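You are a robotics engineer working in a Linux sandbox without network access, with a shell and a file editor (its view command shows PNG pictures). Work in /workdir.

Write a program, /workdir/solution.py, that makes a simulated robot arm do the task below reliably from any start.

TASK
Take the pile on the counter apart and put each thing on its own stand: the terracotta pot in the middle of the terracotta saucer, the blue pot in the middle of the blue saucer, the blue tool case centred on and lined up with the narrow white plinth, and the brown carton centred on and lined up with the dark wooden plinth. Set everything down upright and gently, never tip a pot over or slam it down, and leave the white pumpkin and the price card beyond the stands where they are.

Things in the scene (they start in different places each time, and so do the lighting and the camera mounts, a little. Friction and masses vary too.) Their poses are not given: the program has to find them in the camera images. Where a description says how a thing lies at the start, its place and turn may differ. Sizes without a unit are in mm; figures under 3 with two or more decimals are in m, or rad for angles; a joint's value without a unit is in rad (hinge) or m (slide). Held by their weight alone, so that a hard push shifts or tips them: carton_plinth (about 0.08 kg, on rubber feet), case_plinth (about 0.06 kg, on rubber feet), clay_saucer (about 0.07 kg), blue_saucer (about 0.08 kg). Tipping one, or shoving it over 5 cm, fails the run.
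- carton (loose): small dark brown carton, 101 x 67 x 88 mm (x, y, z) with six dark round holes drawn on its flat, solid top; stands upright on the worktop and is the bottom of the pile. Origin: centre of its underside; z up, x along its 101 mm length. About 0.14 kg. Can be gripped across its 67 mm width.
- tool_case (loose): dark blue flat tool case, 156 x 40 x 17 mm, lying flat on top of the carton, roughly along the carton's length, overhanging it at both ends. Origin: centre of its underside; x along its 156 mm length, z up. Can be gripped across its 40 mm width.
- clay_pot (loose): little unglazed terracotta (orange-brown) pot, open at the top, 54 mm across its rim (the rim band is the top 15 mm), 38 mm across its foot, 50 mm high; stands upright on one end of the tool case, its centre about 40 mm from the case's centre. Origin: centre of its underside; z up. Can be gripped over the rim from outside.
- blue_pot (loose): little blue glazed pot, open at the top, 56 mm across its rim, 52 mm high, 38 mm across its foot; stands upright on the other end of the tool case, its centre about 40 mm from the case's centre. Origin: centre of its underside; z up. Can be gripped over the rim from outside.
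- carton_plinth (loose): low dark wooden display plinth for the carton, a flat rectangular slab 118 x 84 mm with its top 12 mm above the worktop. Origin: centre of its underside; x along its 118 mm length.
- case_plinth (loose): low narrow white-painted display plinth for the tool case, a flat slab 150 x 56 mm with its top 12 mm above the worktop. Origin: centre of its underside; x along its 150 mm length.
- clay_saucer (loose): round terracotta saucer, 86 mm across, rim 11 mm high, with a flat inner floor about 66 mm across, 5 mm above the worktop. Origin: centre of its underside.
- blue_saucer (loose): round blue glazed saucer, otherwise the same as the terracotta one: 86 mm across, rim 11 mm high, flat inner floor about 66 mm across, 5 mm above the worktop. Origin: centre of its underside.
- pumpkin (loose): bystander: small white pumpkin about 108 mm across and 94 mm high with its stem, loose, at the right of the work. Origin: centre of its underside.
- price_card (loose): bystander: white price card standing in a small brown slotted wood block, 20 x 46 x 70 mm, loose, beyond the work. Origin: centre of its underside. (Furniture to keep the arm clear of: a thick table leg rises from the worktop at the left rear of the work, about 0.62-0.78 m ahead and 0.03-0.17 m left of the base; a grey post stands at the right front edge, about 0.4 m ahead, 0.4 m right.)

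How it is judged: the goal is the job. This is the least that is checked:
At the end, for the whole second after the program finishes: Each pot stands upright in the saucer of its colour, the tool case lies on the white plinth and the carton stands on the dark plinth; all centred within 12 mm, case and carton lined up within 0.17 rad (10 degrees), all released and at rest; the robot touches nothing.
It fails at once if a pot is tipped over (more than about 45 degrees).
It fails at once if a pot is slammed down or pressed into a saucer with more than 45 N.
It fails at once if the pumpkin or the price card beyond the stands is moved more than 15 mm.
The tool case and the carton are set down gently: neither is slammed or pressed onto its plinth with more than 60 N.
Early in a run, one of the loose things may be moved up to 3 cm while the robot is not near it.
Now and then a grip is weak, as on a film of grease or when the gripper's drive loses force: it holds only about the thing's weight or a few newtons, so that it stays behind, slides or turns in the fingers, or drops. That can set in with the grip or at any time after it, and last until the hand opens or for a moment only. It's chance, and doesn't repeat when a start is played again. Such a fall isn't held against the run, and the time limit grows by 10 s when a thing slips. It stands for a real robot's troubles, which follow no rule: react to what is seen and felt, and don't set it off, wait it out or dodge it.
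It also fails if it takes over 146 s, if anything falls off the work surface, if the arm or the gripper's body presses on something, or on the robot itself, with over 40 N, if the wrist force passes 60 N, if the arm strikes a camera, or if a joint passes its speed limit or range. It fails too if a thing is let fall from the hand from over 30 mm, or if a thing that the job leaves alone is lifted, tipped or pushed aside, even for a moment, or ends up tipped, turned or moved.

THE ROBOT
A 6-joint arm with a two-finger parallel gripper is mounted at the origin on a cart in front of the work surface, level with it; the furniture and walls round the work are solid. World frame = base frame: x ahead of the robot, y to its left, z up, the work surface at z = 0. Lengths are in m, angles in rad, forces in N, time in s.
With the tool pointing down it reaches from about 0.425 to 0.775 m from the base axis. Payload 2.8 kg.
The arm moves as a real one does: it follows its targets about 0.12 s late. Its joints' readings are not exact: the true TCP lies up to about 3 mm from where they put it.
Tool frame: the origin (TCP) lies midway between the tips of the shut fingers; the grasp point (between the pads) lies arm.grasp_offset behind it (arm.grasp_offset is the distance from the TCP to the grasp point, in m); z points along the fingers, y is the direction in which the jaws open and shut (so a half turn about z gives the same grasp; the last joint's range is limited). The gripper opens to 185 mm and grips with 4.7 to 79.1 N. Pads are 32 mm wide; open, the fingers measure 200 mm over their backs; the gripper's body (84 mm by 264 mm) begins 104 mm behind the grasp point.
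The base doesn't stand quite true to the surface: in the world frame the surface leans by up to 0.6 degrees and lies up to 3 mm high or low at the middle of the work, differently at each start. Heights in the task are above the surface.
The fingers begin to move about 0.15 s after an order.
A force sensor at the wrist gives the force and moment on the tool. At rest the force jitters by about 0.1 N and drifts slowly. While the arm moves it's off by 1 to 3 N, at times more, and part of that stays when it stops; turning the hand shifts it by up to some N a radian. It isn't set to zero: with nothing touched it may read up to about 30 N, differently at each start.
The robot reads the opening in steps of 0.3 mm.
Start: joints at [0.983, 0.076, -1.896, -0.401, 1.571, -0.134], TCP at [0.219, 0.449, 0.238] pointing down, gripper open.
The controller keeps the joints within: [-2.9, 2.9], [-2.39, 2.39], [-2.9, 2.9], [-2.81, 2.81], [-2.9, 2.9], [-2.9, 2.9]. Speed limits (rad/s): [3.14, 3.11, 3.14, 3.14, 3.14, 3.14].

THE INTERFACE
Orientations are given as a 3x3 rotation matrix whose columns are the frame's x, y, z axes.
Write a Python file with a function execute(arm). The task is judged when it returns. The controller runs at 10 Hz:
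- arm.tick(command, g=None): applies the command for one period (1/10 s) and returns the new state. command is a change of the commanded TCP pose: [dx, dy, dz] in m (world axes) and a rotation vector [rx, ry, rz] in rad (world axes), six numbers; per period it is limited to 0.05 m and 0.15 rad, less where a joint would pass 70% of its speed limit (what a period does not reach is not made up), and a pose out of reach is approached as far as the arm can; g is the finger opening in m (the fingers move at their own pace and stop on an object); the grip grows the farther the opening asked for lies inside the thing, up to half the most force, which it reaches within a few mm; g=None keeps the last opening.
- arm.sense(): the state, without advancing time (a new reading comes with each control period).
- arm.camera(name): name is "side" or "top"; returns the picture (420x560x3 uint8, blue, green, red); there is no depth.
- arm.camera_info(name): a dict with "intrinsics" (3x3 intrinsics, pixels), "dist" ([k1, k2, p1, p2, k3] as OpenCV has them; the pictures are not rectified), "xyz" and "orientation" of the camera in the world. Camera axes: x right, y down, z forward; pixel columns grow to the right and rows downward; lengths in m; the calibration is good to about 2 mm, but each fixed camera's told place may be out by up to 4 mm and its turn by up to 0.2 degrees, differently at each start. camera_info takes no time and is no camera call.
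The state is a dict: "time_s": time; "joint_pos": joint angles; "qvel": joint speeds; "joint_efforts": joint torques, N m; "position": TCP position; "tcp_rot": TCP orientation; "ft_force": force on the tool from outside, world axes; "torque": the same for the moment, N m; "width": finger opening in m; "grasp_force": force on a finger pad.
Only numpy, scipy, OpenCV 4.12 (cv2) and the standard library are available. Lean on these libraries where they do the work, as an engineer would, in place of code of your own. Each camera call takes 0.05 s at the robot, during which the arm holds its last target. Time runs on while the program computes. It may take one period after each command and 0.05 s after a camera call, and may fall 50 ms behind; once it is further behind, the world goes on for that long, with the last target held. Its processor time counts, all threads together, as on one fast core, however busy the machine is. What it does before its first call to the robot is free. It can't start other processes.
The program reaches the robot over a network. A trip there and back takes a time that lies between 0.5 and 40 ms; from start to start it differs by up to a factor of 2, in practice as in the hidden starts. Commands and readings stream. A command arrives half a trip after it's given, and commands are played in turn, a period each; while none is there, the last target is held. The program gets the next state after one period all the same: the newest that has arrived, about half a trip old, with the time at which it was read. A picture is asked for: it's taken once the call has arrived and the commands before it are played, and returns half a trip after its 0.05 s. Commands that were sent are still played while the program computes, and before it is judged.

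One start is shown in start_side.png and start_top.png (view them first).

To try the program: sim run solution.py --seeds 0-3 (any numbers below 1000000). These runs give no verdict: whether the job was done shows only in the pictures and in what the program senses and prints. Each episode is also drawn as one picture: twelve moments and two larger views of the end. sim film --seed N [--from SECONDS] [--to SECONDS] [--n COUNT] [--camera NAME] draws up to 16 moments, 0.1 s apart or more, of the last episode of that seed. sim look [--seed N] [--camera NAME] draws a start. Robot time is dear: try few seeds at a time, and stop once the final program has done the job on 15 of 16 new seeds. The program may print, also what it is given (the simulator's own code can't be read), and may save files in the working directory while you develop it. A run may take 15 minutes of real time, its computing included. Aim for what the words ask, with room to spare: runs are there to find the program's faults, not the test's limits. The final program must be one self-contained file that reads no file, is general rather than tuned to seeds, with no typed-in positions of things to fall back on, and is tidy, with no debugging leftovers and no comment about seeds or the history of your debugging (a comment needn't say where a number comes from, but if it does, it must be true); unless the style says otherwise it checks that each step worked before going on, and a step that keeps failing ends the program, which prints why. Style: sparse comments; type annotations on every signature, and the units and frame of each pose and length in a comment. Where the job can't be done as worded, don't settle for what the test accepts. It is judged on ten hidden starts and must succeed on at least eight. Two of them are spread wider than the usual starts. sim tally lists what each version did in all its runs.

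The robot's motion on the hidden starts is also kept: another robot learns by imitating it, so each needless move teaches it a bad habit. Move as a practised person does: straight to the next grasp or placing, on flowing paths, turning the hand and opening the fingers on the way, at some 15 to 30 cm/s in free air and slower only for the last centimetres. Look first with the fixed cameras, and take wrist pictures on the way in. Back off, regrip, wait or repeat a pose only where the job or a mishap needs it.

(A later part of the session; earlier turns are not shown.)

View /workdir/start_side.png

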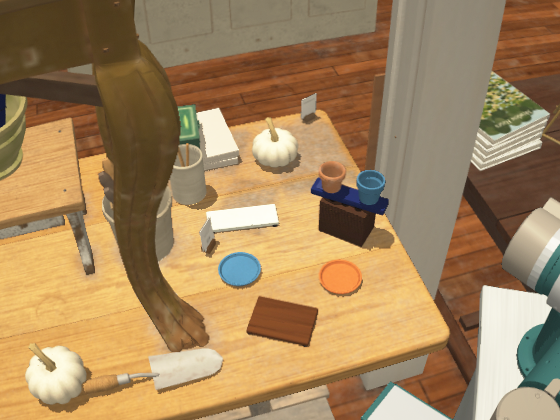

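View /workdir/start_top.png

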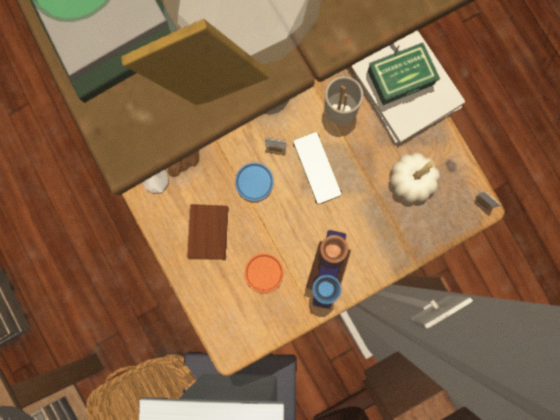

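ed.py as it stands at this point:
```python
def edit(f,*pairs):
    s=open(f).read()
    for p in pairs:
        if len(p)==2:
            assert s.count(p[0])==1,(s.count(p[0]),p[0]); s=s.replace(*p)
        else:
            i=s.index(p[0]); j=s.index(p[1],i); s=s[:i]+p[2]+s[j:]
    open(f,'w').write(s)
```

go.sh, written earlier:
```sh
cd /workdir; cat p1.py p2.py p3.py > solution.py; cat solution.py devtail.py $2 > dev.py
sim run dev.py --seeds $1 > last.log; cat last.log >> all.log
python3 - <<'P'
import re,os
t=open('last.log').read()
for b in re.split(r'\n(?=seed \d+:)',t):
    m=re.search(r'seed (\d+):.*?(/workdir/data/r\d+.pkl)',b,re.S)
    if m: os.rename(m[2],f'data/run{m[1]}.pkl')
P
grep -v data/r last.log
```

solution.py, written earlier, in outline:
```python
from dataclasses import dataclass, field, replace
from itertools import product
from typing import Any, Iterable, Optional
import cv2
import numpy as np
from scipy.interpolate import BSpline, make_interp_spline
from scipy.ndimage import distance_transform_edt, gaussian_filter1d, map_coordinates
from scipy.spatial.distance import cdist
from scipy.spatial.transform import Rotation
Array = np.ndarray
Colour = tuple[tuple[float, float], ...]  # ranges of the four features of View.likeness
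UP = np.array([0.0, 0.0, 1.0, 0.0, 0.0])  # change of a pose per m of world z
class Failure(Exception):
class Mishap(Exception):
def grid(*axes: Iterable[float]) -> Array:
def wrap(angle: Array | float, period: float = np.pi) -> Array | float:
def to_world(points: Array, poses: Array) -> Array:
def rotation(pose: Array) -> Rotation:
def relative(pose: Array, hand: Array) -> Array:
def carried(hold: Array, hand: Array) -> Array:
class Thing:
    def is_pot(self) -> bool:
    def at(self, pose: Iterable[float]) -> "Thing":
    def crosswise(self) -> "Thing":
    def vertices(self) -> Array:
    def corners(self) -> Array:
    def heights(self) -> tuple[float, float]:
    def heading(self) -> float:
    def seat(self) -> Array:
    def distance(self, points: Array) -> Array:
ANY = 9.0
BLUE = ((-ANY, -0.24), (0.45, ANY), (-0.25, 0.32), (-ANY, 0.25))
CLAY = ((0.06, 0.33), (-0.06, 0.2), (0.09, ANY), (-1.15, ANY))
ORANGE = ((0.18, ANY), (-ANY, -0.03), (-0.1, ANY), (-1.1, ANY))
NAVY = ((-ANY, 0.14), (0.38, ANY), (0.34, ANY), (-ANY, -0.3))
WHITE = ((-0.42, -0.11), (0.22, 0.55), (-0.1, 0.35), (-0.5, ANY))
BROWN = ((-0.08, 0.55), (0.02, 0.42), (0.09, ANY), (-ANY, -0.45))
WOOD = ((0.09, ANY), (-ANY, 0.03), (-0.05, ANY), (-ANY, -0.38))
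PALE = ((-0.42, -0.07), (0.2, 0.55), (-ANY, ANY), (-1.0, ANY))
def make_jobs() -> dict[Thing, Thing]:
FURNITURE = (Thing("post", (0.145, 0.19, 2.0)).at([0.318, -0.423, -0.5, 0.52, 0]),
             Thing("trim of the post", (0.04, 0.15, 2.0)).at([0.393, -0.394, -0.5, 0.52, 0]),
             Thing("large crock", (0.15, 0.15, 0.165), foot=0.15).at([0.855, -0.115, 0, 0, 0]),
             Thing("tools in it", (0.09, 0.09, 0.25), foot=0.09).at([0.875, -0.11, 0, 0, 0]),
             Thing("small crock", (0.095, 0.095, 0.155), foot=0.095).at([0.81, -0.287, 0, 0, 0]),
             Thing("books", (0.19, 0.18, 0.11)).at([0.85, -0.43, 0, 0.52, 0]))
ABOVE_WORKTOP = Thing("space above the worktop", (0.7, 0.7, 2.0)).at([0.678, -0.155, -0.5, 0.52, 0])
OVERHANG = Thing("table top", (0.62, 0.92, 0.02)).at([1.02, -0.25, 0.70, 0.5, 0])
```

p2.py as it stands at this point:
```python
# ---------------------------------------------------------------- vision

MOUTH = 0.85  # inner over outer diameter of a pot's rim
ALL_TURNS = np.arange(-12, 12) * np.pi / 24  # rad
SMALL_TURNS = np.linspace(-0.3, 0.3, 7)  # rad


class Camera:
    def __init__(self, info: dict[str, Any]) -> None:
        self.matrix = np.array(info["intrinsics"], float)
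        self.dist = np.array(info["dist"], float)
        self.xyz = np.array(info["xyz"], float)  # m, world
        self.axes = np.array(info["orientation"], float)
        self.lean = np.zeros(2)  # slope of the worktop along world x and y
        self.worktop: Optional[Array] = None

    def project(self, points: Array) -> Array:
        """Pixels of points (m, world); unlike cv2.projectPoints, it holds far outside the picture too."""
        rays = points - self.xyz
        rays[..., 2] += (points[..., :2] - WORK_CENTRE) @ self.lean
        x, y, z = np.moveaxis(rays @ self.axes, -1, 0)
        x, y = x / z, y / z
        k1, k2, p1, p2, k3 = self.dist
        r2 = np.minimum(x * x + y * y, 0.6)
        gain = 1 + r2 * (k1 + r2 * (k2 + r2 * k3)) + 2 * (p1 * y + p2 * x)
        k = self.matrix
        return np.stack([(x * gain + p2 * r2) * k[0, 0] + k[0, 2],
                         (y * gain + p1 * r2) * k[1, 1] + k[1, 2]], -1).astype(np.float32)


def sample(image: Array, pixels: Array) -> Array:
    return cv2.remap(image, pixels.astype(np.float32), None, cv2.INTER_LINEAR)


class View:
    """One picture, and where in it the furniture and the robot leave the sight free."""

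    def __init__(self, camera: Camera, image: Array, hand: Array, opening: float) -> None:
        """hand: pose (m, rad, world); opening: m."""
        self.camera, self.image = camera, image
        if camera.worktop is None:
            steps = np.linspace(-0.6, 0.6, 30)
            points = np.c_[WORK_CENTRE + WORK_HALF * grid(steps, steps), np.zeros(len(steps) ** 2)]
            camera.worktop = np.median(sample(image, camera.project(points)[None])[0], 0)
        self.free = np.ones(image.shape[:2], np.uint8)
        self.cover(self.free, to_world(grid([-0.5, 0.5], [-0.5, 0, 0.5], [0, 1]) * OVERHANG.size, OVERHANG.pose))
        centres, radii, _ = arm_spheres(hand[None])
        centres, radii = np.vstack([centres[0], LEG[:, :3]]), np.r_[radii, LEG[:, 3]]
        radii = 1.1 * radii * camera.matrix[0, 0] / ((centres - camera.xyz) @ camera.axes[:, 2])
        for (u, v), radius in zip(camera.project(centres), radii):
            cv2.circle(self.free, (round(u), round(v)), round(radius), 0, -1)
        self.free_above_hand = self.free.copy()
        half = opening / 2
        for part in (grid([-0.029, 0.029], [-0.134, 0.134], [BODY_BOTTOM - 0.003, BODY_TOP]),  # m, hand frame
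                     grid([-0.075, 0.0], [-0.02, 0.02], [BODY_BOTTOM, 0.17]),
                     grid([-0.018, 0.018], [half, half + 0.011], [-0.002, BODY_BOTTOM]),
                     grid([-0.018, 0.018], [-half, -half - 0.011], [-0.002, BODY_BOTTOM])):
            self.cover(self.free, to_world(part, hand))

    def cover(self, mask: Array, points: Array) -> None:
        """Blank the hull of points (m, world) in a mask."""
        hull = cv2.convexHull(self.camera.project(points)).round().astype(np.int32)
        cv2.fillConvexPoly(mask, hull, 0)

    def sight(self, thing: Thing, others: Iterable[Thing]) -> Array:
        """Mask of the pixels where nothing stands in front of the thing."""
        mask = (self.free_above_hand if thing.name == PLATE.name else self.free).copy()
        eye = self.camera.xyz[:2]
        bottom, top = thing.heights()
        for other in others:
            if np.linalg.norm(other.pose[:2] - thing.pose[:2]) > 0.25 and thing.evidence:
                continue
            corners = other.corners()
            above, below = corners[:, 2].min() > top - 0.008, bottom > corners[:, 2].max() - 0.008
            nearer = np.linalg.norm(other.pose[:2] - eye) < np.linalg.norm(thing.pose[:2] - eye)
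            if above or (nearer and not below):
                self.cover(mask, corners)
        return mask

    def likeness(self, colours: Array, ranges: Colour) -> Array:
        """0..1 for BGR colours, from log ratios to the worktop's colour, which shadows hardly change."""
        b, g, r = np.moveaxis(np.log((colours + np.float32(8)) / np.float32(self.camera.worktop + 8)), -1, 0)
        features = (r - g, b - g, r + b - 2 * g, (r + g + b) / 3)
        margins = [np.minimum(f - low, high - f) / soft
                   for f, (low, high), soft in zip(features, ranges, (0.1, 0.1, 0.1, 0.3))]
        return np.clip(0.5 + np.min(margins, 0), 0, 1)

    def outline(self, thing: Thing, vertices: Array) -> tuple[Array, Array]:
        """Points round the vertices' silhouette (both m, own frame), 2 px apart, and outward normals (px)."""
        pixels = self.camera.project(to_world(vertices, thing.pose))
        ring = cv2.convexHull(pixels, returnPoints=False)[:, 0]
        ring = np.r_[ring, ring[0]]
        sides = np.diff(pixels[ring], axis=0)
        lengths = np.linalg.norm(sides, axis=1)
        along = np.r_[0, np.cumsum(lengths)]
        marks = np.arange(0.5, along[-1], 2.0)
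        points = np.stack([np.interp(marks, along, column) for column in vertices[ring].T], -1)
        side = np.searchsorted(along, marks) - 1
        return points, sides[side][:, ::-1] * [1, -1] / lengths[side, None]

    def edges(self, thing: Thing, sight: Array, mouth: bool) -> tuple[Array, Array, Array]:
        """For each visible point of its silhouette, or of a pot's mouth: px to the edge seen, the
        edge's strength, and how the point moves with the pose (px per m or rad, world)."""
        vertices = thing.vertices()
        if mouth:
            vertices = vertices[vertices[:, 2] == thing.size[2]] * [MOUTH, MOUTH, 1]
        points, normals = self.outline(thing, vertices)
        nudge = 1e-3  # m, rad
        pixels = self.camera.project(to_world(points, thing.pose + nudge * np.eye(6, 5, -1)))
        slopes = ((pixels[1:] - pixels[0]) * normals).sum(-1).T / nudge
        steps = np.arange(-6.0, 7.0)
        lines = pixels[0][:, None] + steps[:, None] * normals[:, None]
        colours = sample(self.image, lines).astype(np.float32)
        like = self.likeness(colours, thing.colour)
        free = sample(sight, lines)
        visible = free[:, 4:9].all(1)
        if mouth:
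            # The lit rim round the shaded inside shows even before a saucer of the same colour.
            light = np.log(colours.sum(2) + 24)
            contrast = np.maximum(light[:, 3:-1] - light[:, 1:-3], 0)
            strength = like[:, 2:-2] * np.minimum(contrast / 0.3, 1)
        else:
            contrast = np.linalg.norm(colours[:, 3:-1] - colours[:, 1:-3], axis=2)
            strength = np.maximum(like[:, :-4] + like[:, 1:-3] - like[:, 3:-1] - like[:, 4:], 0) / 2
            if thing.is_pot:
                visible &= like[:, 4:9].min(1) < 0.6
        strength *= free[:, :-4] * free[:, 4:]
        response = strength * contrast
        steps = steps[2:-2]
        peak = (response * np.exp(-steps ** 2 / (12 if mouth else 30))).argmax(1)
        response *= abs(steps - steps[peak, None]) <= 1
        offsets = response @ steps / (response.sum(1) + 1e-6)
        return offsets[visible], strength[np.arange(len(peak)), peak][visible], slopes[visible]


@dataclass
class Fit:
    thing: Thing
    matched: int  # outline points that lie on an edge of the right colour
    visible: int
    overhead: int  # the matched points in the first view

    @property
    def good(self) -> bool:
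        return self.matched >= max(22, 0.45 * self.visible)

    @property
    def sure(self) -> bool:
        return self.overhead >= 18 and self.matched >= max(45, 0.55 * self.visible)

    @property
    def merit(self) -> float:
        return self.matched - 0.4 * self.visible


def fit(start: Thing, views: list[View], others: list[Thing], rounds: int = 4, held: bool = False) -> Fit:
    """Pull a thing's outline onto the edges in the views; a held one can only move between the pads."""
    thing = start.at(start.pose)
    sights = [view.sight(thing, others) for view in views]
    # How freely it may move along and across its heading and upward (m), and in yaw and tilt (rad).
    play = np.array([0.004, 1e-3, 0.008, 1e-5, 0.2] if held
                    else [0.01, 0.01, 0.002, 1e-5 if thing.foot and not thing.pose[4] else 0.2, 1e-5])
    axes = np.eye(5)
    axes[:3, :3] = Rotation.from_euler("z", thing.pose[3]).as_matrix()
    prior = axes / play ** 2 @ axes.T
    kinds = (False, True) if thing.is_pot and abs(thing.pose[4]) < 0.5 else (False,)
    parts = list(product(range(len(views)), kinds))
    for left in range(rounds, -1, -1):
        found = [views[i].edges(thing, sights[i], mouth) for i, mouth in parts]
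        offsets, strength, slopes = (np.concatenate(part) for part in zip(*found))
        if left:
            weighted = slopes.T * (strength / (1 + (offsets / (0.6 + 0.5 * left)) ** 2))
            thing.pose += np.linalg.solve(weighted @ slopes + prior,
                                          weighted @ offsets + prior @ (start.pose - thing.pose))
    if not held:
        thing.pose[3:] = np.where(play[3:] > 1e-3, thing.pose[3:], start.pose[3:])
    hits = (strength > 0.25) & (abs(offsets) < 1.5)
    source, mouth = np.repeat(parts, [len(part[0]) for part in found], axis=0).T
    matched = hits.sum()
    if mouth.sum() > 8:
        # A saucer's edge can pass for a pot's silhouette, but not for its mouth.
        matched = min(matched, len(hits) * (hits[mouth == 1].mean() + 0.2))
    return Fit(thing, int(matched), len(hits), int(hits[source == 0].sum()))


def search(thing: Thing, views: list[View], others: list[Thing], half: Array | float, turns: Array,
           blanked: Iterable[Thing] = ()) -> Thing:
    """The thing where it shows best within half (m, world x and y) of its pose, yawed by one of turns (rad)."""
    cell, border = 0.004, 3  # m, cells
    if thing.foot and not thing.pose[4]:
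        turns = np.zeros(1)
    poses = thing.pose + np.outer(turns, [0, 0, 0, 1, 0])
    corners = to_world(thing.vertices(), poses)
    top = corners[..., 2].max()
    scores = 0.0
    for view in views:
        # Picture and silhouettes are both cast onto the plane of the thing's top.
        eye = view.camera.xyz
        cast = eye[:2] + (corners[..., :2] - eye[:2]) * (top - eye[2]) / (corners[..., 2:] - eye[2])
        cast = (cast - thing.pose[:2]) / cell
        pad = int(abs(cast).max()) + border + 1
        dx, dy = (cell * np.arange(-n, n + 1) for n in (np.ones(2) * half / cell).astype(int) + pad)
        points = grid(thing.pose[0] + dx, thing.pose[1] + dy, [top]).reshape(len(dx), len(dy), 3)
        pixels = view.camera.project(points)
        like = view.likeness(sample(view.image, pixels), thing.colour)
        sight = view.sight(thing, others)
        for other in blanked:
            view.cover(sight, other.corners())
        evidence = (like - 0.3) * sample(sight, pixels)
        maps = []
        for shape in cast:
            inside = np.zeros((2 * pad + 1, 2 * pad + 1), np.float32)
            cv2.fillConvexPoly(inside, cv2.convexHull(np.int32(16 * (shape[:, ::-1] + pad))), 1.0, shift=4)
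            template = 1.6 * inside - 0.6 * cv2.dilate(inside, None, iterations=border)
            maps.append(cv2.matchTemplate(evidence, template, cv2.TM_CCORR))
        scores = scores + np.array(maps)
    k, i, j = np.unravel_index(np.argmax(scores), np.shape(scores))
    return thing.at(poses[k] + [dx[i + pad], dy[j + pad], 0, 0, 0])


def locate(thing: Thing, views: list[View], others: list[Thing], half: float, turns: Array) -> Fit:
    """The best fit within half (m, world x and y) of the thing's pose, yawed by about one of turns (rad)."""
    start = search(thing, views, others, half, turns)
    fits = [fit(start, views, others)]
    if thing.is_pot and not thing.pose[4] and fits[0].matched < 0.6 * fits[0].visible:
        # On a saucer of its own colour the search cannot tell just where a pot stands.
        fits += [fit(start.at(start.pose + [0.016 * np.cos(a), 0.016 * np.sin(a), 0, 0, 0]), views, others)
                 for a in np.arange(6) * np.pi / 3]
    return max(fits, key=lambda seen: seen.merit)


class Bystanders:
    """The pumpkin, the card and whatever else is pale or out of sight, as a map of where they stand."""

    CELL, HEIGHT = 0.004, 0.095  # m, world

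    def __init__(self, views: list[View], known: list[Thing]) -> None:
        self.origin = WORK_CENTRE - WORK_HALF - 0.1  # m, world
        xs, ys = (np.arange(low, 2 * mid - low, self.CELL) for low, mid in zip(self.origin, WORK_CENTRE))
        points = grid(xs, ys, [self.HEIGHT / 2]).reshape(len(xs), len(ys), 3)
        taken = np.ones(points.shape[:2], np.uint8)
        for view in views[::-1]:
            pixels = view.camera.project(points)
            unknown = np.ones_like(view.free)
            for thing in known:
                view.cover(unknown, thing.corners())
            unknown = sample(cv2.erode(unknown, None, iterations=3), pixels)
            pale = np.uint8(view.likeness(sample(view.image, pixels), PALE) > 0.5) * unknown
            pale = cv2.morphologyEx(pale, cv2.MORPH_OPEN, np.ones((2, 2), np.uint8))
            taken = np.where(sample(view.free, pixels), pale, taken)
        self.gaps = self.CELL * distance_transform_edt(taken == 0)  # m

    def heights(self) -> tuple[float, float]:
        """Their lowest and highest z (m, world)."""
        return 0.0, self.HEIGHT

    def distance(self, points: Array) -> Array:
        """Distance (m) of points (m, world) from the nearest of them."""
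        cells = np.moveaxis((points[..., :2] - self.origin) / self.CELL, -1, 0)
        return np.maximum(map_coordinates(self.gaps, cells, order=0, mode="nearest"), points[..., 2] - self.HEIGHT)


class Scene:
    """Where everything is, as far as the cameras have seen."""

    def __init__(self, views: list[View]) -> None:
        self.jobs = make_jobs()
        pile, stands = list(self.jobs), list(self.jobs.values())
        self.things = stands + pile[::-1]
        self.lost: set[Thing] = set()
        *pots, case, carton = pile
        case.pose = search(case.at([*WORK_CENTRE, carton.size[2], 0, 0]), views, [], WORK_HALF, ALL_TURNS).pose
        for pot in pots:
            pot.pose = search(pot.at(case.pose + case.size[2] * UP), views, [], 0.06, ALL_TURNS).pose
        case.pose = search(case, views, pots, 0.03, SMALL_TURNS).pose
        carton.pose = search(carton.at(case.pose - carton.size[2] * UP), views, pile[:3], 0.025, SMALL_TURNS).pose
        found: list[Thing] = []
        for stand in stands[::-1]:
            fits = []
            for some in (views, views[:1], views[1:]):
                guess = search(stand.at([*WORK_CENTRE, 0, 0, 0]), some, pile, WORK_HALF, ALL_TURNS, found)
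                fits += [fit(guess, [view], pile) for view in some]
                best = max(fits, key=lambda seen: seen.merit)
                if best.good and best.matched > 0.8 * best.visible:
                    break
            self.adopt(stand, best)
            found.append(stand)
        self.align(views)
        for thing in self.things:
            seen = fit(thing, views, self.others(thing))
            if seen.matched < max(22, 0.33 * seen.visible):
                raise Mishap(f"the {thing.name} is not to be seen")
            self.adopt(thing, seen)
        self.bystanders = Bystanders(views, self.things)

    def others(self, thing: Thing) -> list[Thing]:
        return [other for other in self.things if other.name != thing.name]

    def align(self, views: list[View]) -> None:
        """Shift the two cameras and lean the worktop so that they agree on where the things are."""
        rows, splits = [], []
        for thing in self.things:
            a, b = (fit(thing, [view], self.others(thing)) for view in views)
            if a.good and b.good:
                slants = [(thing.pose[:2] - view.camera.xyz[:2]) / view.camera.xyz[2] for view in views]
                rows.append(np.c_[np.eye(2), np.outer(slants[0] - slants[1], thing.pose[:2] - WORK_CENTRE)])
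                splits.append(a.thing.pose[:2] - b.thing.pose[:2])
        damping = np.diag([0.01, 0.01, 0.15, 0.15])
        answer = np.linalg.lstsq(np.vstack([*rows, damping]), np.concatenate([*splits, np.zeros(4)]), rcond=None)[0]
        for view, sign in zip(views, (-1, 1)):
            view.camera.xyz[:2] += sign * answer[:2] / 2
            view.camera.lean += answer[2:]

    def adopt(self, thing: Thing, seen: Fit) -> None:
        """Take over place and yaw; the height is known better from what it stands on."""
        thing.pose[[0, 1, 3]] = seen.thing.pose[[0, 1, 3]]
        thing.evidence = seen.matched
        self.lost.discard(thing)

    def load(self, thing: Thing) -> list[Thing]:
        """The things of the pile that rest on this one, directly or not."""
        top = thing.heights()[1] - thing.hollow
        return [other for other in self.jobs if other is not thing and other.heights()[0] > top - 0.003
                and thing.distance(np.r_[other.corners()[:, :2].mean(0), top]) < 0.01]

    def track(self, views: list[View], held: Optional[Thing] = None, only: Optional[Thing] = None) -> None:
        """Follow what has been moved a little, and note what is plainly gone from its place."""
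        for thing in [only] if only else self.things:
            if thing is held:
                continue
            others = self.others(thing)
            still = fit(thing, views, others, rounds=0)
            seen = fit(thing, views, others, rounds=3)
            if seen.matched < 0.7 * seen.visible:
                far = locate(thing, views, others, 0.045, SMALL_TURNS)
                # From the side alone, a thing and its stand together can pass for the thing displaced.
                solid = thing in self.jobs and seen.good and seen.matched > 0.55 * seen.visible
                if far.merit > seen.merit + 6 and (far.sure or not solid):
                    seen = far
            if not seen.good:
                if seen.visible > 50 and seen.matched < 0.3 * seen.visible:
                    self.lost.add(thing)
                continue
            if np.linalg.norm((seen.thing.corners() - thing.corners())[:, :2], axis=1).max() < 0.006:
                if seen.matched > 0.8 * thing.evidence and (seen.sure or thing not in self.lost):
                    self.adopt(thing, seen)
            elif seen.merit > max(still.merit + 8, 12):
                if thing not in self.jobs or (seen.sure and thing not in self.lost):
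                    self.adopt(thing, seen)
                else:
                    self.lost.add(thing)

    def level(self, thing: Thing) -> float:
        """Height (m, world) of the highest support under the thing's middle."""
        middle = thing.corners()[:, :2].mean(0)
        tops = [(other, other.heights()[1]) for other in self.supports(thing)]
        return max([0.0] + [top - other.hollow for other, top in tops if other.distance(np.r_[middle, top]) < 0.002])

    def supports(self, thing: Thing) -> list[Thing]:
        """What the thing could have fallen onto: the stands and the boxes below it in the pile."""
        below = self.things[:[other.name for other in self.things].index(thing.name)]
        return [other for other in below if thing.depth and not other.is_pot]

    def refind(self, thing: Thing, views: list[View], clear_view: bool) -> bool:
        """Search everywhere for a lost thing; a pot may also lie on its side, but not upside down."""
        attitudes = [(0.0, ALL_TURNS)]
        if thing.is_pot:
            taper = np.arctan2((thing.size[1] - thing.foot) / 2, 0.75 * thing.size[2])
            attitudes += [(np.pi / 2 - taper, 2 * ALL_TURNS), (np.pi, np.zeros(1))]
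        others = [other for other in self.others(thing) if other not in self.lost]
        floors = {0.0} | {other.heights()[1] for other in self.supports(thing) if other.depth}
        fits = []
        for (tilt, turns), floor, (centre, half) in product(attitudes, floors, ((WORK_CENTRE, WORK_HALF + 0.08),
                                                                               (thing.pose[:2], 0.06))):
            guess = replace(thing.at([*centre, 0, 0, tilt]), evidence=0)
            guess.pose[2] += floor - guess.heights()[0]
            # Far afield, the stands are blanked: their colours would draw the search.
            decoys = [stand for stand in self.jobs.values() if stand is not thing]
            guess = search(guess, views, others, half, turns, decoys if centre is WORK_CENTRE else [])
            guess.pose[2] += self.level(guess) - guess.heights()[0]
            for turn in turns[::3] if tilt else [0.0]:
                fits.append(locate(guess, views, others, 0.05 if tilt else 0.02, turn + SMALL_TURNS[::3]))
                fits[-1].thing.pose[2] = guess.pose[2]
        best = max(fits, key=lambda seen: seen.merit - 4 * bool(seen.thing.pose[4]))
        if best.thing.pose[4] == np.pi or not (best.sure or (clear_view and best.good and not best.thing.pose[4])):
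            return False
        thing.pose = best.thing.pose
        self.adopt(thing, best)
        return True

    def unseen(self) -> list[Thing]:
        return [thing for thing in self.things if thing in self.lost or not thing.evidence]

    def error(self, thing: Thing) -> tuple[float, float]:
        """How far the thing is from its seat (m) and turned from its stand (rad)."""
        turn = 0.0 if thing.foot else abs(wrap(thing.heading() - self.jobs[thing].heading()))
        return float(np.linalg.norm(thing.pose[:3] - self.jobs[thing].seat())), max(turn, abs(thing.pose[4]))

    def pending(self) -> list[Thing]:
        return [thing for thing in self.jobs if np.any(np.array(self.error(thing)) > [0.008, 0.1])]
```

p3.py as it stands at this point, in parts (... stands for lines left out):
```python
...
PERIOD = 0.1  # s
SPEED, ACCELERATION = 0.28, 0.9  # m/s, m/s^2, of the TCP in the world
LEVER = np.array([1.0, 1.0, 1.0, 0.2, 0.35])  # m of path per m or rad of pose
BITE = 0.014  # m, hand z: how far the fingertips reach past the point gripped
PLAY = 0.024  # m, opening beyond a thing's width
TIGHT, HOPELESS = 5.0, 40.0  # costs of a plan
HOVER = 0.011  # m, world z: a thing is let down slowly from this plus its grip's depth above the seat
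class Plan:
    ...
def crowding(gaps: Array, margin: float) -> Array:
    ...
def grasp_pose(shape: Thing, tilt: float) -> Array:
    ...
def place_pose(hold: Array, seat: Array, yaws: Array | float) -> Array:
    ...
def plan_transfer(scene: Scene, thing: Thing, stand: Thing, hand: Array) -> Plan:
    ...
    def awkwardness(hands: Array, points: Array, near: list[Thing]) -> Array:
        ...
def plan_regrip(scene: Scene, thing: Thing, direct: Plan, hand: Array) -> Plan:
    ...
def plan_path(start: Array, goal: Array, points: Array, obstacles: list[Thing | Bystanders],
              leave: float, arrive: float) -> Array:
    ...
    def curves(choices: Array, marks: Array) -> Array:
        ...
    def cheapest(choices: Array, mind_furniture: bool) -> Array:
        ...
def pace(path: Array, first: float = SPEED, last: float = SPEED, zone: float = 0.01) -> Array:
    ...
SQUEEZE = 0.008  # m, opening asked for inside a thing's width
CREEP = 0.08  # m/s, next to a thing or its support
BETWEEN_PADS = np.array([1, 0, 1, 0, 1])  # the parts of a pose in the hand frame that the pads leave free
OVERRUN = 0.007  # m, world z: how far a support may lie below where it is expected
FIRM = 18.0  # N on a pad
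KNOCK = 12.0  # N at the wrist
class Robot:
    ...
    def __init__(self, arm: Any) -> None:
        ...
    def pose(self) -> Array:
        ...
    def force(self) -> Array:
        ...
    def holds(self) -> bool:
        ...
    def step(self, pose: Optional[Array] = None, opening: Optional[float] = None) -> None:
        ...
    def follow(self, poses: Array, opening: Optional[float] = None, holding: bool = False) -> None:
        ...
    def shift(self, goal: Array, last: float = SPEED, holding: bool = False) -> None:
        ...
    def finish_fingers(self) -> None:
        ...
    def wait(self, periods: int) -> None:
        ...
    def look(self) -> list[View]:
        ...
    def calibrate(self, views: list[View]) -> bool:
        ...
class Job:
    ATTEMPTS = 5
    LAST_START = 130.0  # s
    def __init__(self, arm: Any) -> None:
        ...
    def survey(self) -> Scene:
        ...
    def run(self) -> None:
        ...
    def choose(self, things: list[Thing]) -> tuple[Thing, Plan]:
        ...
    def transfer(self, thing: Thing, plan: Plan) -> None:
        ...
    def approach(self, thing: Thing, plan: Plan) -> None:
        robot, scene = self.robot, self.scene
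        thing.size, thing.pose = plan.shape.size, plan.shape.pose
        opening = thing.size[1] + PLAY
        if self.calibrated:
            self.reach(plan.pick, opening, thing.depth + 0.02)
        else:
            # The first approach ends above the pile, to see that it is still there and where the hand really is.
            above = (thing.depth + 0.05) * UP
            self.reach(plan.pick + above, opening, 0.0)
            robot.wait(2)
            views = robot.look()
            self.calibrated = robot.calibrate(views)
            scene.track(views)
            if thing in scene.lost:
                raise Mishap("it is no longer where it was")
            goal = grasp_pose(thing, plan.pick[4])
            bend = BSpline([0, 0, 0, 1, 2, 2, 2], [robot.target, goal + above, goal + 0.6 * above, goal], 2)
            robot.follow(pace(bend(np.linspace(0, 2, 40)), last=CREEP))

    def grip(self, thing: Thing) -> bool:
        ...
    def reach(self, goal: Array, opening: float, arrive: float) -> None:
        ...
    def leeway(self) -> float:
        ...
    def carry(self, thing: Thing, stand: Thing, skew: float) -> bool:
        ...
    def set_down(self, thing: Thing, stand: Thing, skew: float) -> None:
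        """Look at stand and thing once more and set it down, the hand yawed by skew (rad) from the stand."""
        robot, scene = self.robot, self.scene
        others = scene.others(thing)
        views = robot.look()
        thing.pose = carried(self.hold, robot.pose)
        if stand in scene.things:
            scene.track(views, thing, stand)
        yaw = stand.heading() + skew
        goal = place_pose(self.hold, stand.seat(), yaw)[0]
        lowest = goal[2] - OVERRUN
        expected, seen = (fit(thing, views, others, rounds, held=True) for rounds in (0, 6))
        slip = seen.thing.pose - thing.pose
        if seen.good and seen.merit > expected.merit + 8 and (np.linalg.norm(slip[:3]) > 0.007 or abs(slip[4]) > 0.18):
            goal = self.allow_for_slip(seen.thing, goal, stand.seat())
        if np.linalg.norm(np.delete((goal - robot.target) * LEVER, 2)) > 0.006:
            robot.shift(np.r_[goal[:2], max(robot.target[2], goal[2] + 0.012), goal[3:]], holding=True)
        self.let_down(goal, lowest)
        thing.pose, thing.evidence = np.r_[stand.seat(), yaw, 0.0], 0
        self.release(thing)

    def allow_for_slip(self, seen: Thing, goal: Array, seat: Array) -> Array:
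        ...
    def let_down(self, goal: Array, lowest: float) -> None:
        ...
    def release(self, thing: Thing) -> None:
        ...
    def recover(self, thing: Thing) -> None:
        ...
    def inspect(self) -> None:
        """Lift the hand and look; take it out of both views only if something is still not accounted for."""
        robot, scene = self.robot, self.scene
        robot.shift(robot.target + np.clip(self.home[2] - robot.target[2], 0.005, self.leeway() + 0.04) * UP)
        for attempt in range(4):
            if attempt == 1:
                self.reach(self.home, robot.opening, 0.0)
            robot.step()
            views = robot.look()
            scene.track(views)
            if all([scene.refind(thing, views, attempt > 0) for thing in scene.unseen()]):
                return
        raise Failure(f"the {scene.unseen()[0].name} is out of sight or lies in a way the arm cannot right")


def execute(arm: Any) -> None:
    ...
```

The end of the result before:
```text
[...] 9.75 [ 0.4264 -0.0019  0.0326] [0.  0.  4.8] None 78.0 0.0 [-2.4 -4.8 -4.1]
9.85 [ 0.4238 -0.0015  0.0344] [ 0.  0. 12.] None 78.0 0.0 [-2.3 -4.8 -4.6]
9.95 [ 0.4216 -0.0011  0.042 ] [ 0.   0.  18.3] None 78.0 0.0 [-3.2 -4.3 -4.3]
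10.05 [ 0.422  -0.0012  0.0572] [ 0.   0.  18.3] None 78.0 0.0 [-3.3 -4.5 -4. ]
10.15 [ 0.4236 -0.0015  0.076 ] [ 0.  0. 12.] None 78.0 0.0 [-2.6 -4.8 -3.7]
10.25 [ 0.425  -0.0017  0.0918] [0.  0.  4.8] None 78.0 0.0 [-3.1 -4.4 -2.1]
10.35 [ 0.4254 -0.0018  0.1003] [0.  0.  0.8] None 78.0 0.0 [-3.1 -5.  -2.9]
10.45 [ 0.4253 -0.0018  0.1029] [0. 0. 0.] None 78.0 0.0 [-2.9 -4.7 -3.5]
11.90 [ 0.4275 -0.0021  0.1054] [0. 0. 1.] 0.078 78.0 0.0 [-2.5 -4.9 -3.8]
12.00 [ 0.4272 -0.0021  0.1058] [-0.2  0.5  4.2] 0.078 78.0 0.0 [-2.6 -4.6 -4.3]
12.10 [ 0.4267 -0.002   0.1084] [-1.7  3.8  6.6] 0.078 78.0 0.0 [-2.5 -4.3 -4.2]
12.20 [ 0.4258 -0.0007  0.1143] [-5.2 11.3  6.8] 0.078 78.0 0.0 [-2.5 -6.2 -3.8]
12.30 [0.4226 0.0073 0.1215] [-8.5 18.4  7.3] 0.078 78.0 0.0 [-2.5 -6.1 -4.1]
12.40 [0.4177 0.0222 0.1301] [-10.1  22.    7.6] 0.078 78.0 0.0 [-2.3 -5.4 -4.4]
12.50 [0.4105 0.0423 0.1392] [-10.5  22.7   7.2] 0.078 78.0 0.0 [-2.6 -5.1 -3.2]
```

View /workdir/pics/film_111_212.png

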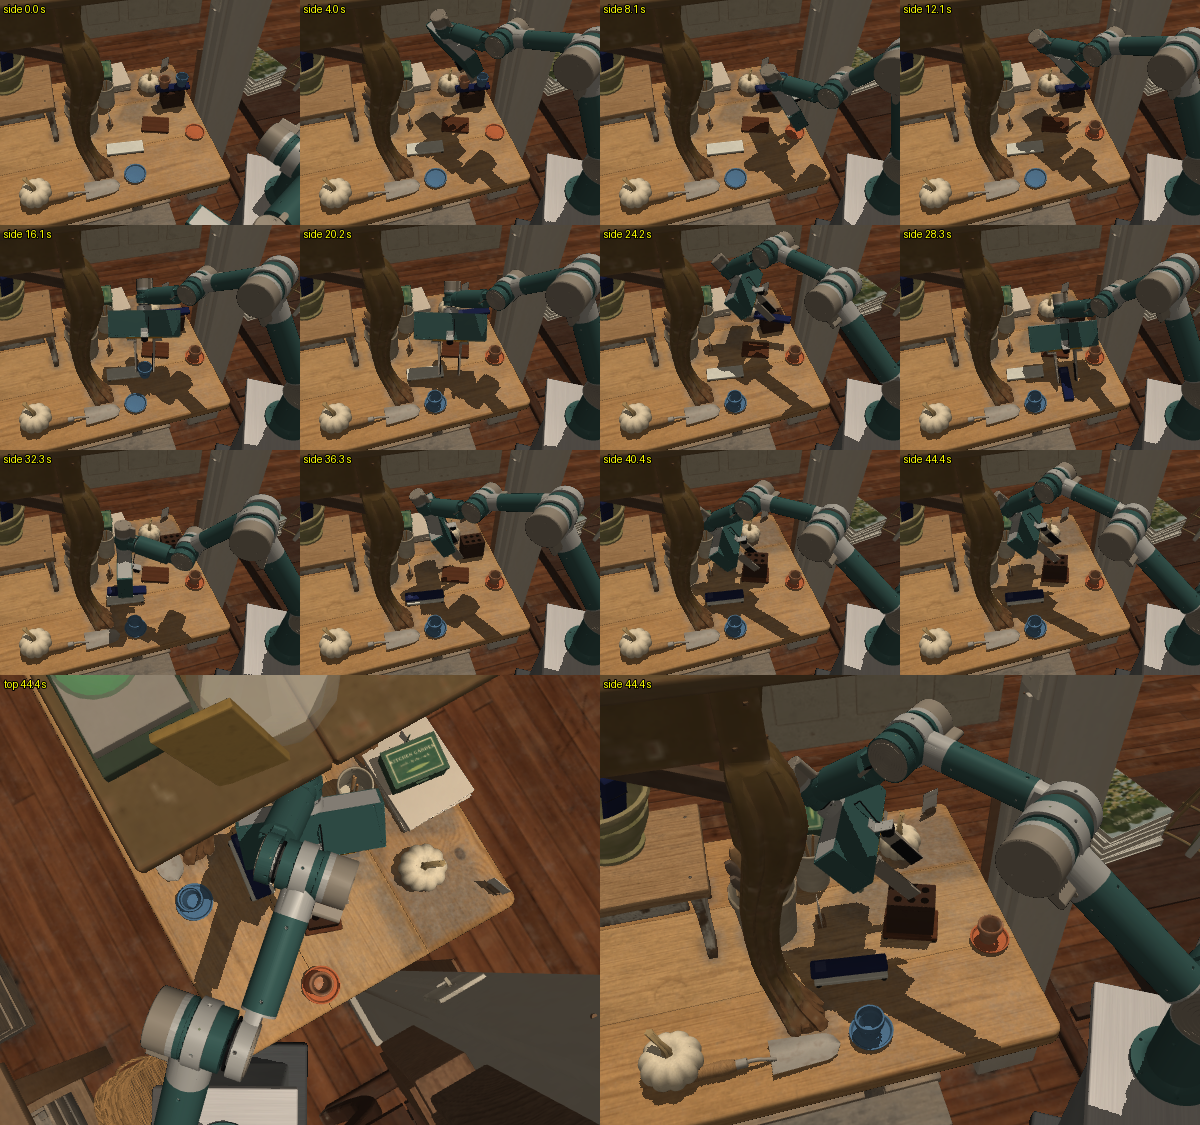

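```bash
cd /workdir && cat > rp3.py <<'E'
exec(open('rp.py').read().split('f=S.fit')[0])
import cv2
n=int(sys.argv[1]); a=A(n); j=S.Job(a); sc=j.scene; T=list(sc.jobs); a=A(n); j.robot.arm=a; out=[]
while a.p:
    V=j.robot.look(); t=a.s['time_s']
    if 3<t: sc.track(V,only=sc.jobs[T[0]])
    if t>7: T[0].pose=np.r_[sc.jobs[T[0]].seat(),0,0]
    if 5<t<10 or t>16: continue
    row=[]
    for c in (T[0],T[3]):
      for v in V:
        f=S.fit(c,[v],sc.others(c)); print(round(t,1),c.name,f.matched,f.visible,f.thing.pose,v.camera.worktop)
        im=v.image.copy(); lk=cv2.cvtColor(np.uint8(255*v.likeness(v.image,c.colour)),cv2.COLOR_GRAY2BGR); lk[v.sight(c,sc.others(c))==0,0]=128; q=v.camera.project(c.corners()); u,w=q.mean(0).astype(int)
        for m in (im,lk):
            z=cv2.resize(m[w-36:w+36,u-36:u+36],None,fx=3,fy=3,interpolation=0)
            if m is lk: cv2.polylines(z,[cv2.convexHull(np.int32((q-[u-36,w-36]+.5)*3))],True,(0,255,0))
            row.append(z)
    out.append(np.hstack(row))
cv2.imwrite('o.png',np.vstack(out))
E
python3 rp3.py 211
```

View /workdir/o.png

```text
0.1 terracotta pot 59 78 [ 0.594 -0.147  0.105  0.393  0.   ] [119.5 167.  218. ]
0.1 terracotta pot 0 86 [ 0.593 -0.147  0.105  0.393  0.   ] [114.  158.5 220. ]
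0.1 carton 43 49 [ 0.631 -0.129 -0.001  0.439  0.   ] [119.5 167.  218. ]
0.1 carton 8 58 [ 0.631 -0.135  0.     0.407  0.   ] [114.  158.5 220. ]
4.2 terracotta pot 0 0 [ 0.594 -0.148  0.105  0.393  0.   ] [119.5 167.  218. ]
4.2 terracotta pot 0 38 [ 0.595 -0.15   0.105  0.393  0.   ] [114.  158.5 220. ]
4.2 carton 3 3 [ 0.632 -0.128  0.     0.449  0.   ] [119.5 167.  218. ]
4.2 carton 6 58 [ 0.632 -0.135  0.     0.387  0.   ] [114.  158.5 220. ]
10.6 terracotta pot 0 0 [ 0.427 -0.005  0.005  0.     0.   ] [119.5 167.  218. ]
10.6 terracotta pot 3 38 [ 0.43  -0.002  0.005  0.     0.   ] [114.  158.5 220. ]
10.6 carton 48 55 [ 0.631 -0.128 -0.001  0.417  0.   ] [119.5 167.  218. ]
10.6 carton 4 59 [ 0.63  -0.131 -0.     0.389  0.   ] [114.  158.5 220. ]
14.8 terracotta pot 52 75 [ 0.43  -0.005  0.004  0.     0.   ] [119.5 167.  218. ]
14.8 terracotta pot 2 90 [ 0.429 -0.001  0.005  0.     0.   ] [114.  158.5 220. ]
14.8 carton 48 55 [ 0.631 -0.129 -0.001  0.421  0.   ] [119.5 167.  218. ]
14.8 carton 9 58 [ 0.633 -0.138  0.     0.399  0.   ] [114.  158.5 220. ]
```

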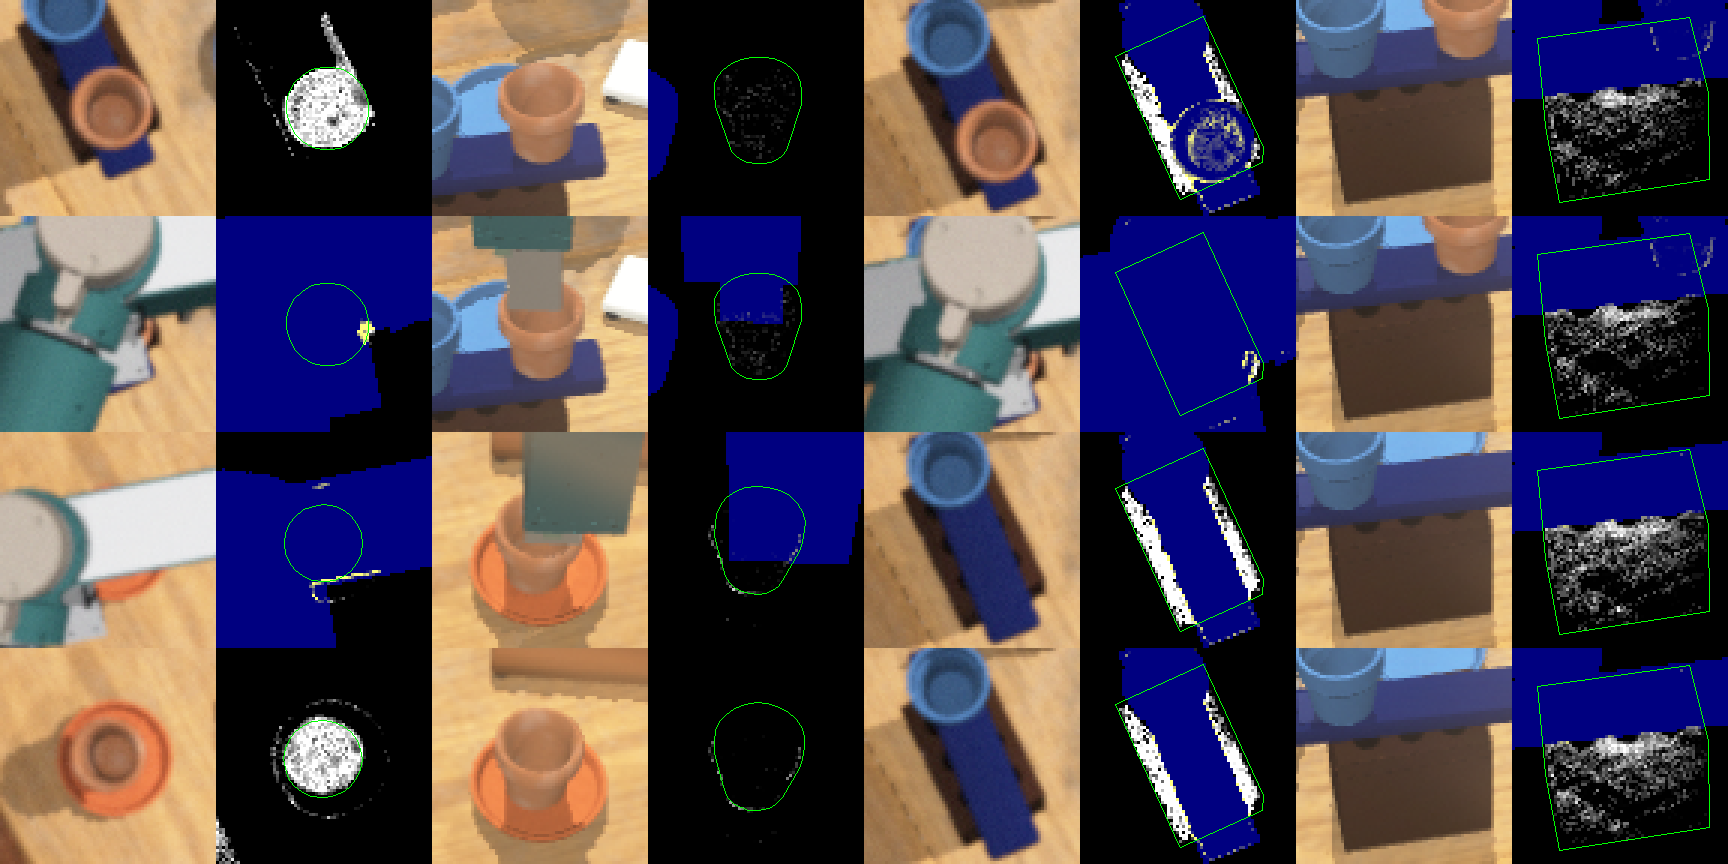

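```bash
cd /workdir && cat grab.py u.py; cat > pv.py <<'E'
from solution import *
from u import load
import pickle,glob,re
from multiprocessing import Pool
np.set_printoptions(precision=2,suppress=True,linewidth=200)
H=np.array([.219,.449,.238,1.117,0])
def one(f):
    s=int(re.search(r'\d+',f)[0])
    if '/s' in f: d=load(s)
    else: l,p,ci=pickle.load(open(f,'rb')); d={n:(im,ci[n]) for n,im,_ in p[:2]}
    V=[View(Camera(d[n][1]),d[n][0],H,.185) for n in('top','side')]
    try: sc=Scene(V)
    except Mishap as m: print(s,m); return s,np.full((8,2),np.nan)
    R=[]
    for t in sc.things:
        c=t.at(t.pose)
        if hasattr(c,'unlit'): c.unlit=()
        F=[fit(c,[v],sc.others(t)) for v in V]; R.append([f.matched/f.visible if f.visible>20 else np.nan for f in F])
    return s,np.array(R)
fs=glob.glob('data/s*.pkl')+glob.glob('data/run???.pkl')
R=Pool(4).map(one,fs); A=np.array([r for _,r in R])
for i,n in enumerate('tsaucer bsaucer white dark carton case bpot tpot'.split()):
    for v in (0,1):
        print(n,v,np.nanpercentile(A[:,i,v],[0,5,20,50]),[(R[k][0],round(float(A[k,i,v]),2)) for k in np.where(A[:,i,v]<.55)[0]])
E
OMP_NUM_THREADS=1 python3 pv.py
```

```text
import numpy as np, pickle, time, os
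def execute(arm):
    d={n:(arm.camera(n),arm.camera_info(n)) for n in("top","side")}
    d['s']=arm.sense()
    f='/workdir/data/g%d.pkl'%time.time_ns(); print(f)
    pickle.dump(d,open(f,'wb'))
import pickle,cv2,numpy as np
def load(s): return pickle.load(open(f'/workdir/data/s{s}.pkl','rb'))
def proj(ci,P):
    P=np.asarray(P,float); c=(P-ci['xyz'])@ci['orientation']; n=c[...,:2]/c[...,2:]
    r2=(n**2).sum(-1,keepdims=True); n=n*(1+ci['dist'][0]*r2); K=ci['intrinsics']
    return n*K[0,0]+K[:2,2]
def ray(ci,uv):
    n=cv2.undistortPoints(np.array([[uv]],float),ci['intrinsics'],ci['dist'])[0,0]
    d=ci['orientation']@[*n,1]; return d/np.linalg.norm(d)
def back(ci,uv,z):
    d=ray(ci,uv); return ci['xyz']+d*(z-ci['xyz'][2])/d[2]
def ortho(im,ci,z,r=.001):
    X,Y=np.meshgrid(np.arange(1.0,.1,-r),np.arange(.3,-.7,-r),indexing='ij')
    uv=proj(ci,np.stack([X,Y,X*0+z],-1)).astype('f4'); return cv2.remap(im,uv[...,0],uv[...,1],cv2.INTER_CUBIC)
tsaucer 0 [1. 1. 1. 1.] []
tsaucer 1 [1. 1. 1. 1.] []
bsaucer 0 [1. 1. 1. 1.] []
bsaucer 1 [0.95 1.   1.   1.  ] []
white 0 [0.96 0.99 1.   1.  ] []
white 1 [0.91 0.96 0.98 0.99] []
dark 0 [0.96 0.98 0.99 1.  ] []
dark 1 [0.4  0.82 0.95 0.98] [(10, 0.54), (211, 0.4)]
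carton 0 [0.69 0.79 0.87 0.93] []
carton 1 [0.14 0.8  0.95 0.98] [(211, 0.14)]
case 0 [0.65 0.78 0.86 0.9 ] []
case 1 [0.71 0.75 0.77 0.81] []
bpot 0 [0.73 0.85 0.9  0.94] []
bpot 1 [0.74 0.89 0.97 0.99] []
tpot 0 [0.61 0.68 0.79 0.85] []
tpot 1 [0.   0.63 0.77 0.85] [(11, 0.52), (211, 0.0)]
```

```bash
cd /workdir && python3 - <<'E'
from ed import edit
edit('p2.py',('''        self.worktop: Optional[Array] = None
''','''        self.worktop: Optional[Array] = None  # its colour
        self.blind_to: set[str] = set()
'''),
('''        mask = (self.free_above_hand if thing.name == PLATE.name else self.free).copy()
''','''        if thing.name in self.camera.blind_to:
            return np.zeros_like(self.free)
        mask = (self.free_above_hand if thing.name == PLATE.name else self.free).copy()
'''),
('''        for thing in self.things:
            seen = fit(thing, views, self.others(thing))
''','''        for thing in self.things:
            top, side = (fit(thing, [view], self.others(thing)) for view in views)
            if top.good and side.visible > 30 and side.matched < 0.45 * side.visible:
                # Some light gives upright faces the colour of the worktop.
                views[1].camera.blind_to.add(thing.name)
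            seen = fit(thing, views, self.others(thing))
'''))
edit('p3.py',('''        for attempt in range(4):
            if attempt == 1:
''','''        for attempt, cameras in enumerate((2, 2, 1)):
            if attempt == 1:
'''),('''            views = robot.look()
            scene.track(views)
            if all(''','''            views = robot.look()[:cameras]
            scene.track(views)
            if all('''))
E
bash go.sh 211
sim run grab.py --seeds 300-359 > g.log; python3 - <<'P'
import re,os
t=open('/workdir/g.log').read()
for b in re.split(r'\n(?=seed \d+:)',t):
    m=re.search(r'seed (\d+):.*?(/workdir/data/g\d+.pkl)',b,re.S)
    if m: os.rename(m[2],f'/workdir/data/s{m[1]}.pkl')
P
sed -i "s/if hasattr(c,'unlit'): c.unlit=()/V[1].camera.blind_to=set()/" pv.py; OMP_NUM_THREADS=1 python3 pv.py;  OMP_NUM_THREADS=1 python3 tp.py "range(300,360)" .010 | cut -c1-210
```

```text
seed 211: ran (34.98 s, 1.42 s of it while the program computed)
  peaks (forces smoothed over 0.04 s; joint_speed as a share of its limit): {'wrist_N': 11.54, 'joint_speed': 0.48}
  printed:
    0.0 pick terracotta pot cost 0.1 [ 0.594 -0.147  0.132  0.2    0.   ] w 0.054 terracotta saucer
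    4.1 calib True [ 0.6 -2.2  0.4]
    4.1 track [('terracotta saucer', [-10.0, 11.0, 0.0], 76)] 
    terracotta pot: the grip is weak, gripping again
    10.4   down [ 0.427 -0.005  0.033  0.2   -0.   ] G 40 dz 1.3 Fmax 6.8
    10.7 pick blue pot cost 0.1 [ 0.666 -0.115  0.134  0.4    0.   ] w 0.056 blue saucer
    16.9   down [ 0.654 -0.261  0.036  0.4   -0.003] G 40 dz 0.0 Fmax 4.4
    17.2 pick tool case cost 3.4 [ 0.628 -0.126  0.099 -1.178  0.45 ] w 0.156 white plinth
    24.8   down [ 0.511 -0.325  0.017  1.464  0.447] G 40 dz 6.3 Fmax 7.7
    25.1 track [('carton', [-4.0, -1.0, 8.0], 65)] 
    25.1 pick carton cost 0.2 [ 0.627 -0.13   0.054  0.426  0.   ] w 0.067 dark plinth
    31.9   down [ 0.423 -0.136  0.068  0.139 -0.004] G 39 dz -0.2 Fmax 4.5
    32.2 track [('carton', [3.0, 1.0, 8.0], 24)] 
    terracotta pot: on its stand, 3.8 mm and 0.00 rad off
    blue pot: on its stand, 1.1 mm and 0.00 rad off
    tool case: on its stand, 2.3 mm and 0.04 rad off
    carton: on its stand, 3.1 mm and 0.01 rad off
seed 211 drawn, picture: /workdir/pics/film_113_211.png
1 run
tsaucer 0 [1. 1. 1. 1.] []
tsaucer 1 [1. 1. 1. 1.] []
bsaucer 0 [1. 1. 1. 1.] []
bsaucer 1 [0.82 1.   1.   1.  ] []
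white 0 [0.96 0.99 1.   1.  ] []
white 1 [0.8  0.95 0.98 0.99] []
dark 0 [0.96 0.98 0.99 1.  ] []
dark 1 [0.38 0.82 0.96 0.98] [(10, 0.54), (211, 0.38)]
carton 0 [0.45 0.76 0.86 0.93] [(344, 0.51), (343, 0.45)]
carton 1 [0.1  0.8  0.95 0.98] [(211, 0.1)]
case 0 [0.48 0.79 0.86 0.9 ] [(329, 0.48)]
case 1 [0.71 0.76 0.78 0.81] []
bpot 0 [0.65 0.79 0.9  0.95] []
bpot 1 [0.74 0.91 0.97 0.99] []
tpot 0 [0.44 0.65 0.78 0.83] [(359, 0.54), (343, 0.44)]
tpot 1 [0.   0.64 0.75 0.84] [(335, 0.55), (344, 0.33), (11, 0.52), (211, 0.0)]
300 tool case      c2.3 [ 0.41 -0.22  1.12] [0.49 0.05 1.64] whit tilt -0.00 w156 legA 137 legB  57 postA  71 postB  32 reach  69 ends 32 path 32
300 carton         c4.0 [ 0.4  -0.21  1.16] [ 0.46 -0.06  1.78] free tilt -0.00 w101 legA 135 legB  79 postA  75 postB  35 reach  59 ends 35 path 35
306 carton         c1.5 [ 0.5  -0.16  1.61] [ 0.49 -0.31  1.38] dark tilt 0.20 w101 legA 161 legB 111 postA  41 postB  21 reach  86 ends 21 path 21
307 blue pot       c7.2 [ 0.47 -0.21  0.6 ] [ 0.49 -0.4   1.  ] blue tilt 0.60 w56 legA  36 legB  64 postA  17 postB  29 reach 132 ends 17 path 17
312 terracotta pot c1.6 [ 0.6   0.02 -0.2 ] [ 0.52 -0.37 -1.8 ] terr tilt -0.60 w54 legA 151 legB  74 postA  42 postB  28 reach  42 ends 28 path 28
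315 carton         c3.0 [ 0.63 -0.24  0.46] [ 0.4  -0.12  0.25] free tilt -0.00 w67 legA 228 legB 169 postA  43 postB  54 reach  23 ends 23 path 23
317 tool case      c3.0 [ 0.48 -0.31  0.07] [ 0.37 -0.03  0.07] free tilt 0.75 w40 legA  87 legB 131 postA  31 postB  65 reach  36 ends 33 path 31
317 carton         c2.1 [ 0.48 -0.31  0.1 ] [ 0.55  0.02 -0.02] dark tilt -0.00 w67 legA  70 legB  66 postA  21 postB  10 reach  83 ends 10 path 10
318 tool case      c2.9 [ 0.64 -0.05  0.04] [ 0.47 -0.09  0.04] free tilt -0.20 w40 legA  91 legB  36 postA  91 postB  31 reach  19 ends 20 path 19
322 terracotta pot c2.0 [ 0.59 -0.27  0.8 ] [ 0.5  -0.42  1.2 ] terr tilt 0.75 w54 legA 119 legB 119 postA  29 postB  15 reach  29 ends 15 path 15
323 carton         c3.8 [ 0.6  -0.1   0.48] [ 0.55 -0.03 -1.2 ] free tilt 0.10 w67 legA 100 legB  35 postA  33 postB  92 reach 166 ends 33 path 27
323 carton         c1.6 [ 0.55 -0.02 -1.2 ] [ 0.51 -0.36  0.37] dark tilt 0.75 w67 legA 112 legB  34 postA  45 postB  58 reach  46 ends 33 path 26
325 tool case      c2.7 [ 0.59 -0.11  0.28] [ 0.5  -0.3  -0.14] whit tilt -0.00 w40 legA 135 legB  91 postA  19 postB  10 reach 104 ends 10 path 10
330 tool case      c6.4 [ 0.66 -0.16 -0.17] [ 0.45 -0.12 -0.17] free tilt -0.00 w40 legA 163 legB  78 postA  50 postB  73 reach  64 ends 64 path 50
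330 tool case      c7.6 [ 0.46 -0.12 -1.75] [ 0.51 -0.36  1.38] whit tilt 0.60 w156 legA 106 legB  47 postA   7 postB  10 reach  14 ends 10 path 7
333 blue pot       c0.6 [ 0.66 -0.14  0.2 ] [ 0.42 -0.27  0.6 ] blue tilt 0.30 w56 legA  82 legB  16 postA  33 postB  23 reach  34 ends 23 path 8
335 weak terracotta pot 97 167
338 terracotta pot c1.9 [ 0.54 -0.26  0.6 ] [ 0.5  -0.43  1.2 ] terr tilt 0.90 w54 legA  41 legB  32 postA  43 postB  20 reach  26 ends 20 path 20
340 tool case      c5.6 [ 0.43 -0.27  1.51] [ 0.59 -0.29  1.66] free tilt 0.45 w156 legA  86 legB   7 postA  76 postB  22 reach  61 ends 0 path 0
340 carton         c1.6 [ 0.43 -0.27  1.56] [ 0.52 -0.03  1.39] dark tilt 0.20 w101 legA  88 legB  44 postA  61 postB  27 reach  68 ends 27 path 27
343 weak terracotta pot 101 164
345 weak terracotta pot 104 163
347 tool case      c12.2 [ 0.57  0.01 -0.34] [ 0.48 -0.27  0.05] free tilt -0.00 w40 legA  53 legB  33 postA  54 postB  21 reach 139 ends 21 path 21
347 tool case      c10.1 [ 0.47 -0.27  0.05] [ 0.5  -0.35  0.05] whit tilt 0.75 w40 legA 205 legB 133 postA  35 postB  45 reach  26 ends 32 path 26
350 tool case      c10.2 [ 0.48 -0.08  0.23] [ 0.49 -0.33  0.02] whit tilt 0.75 w40 legA  32 legB  60 postA  32 postB  63 reach  35 ends 26 path 24
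353 terracotta pot c2.9 [ 0.65 -0.25  1.8 ] [ 0.5  -0.43  1.2 ] terr tilt 0.90 w54 legA  33 legB  35 postA  39 postB  14 reach  66 ends 14 path 14
359 weak terracotta pot 107 171
[[0.038 0.045]
 [0.202 0.172]
 [3.502 0.727]]
```

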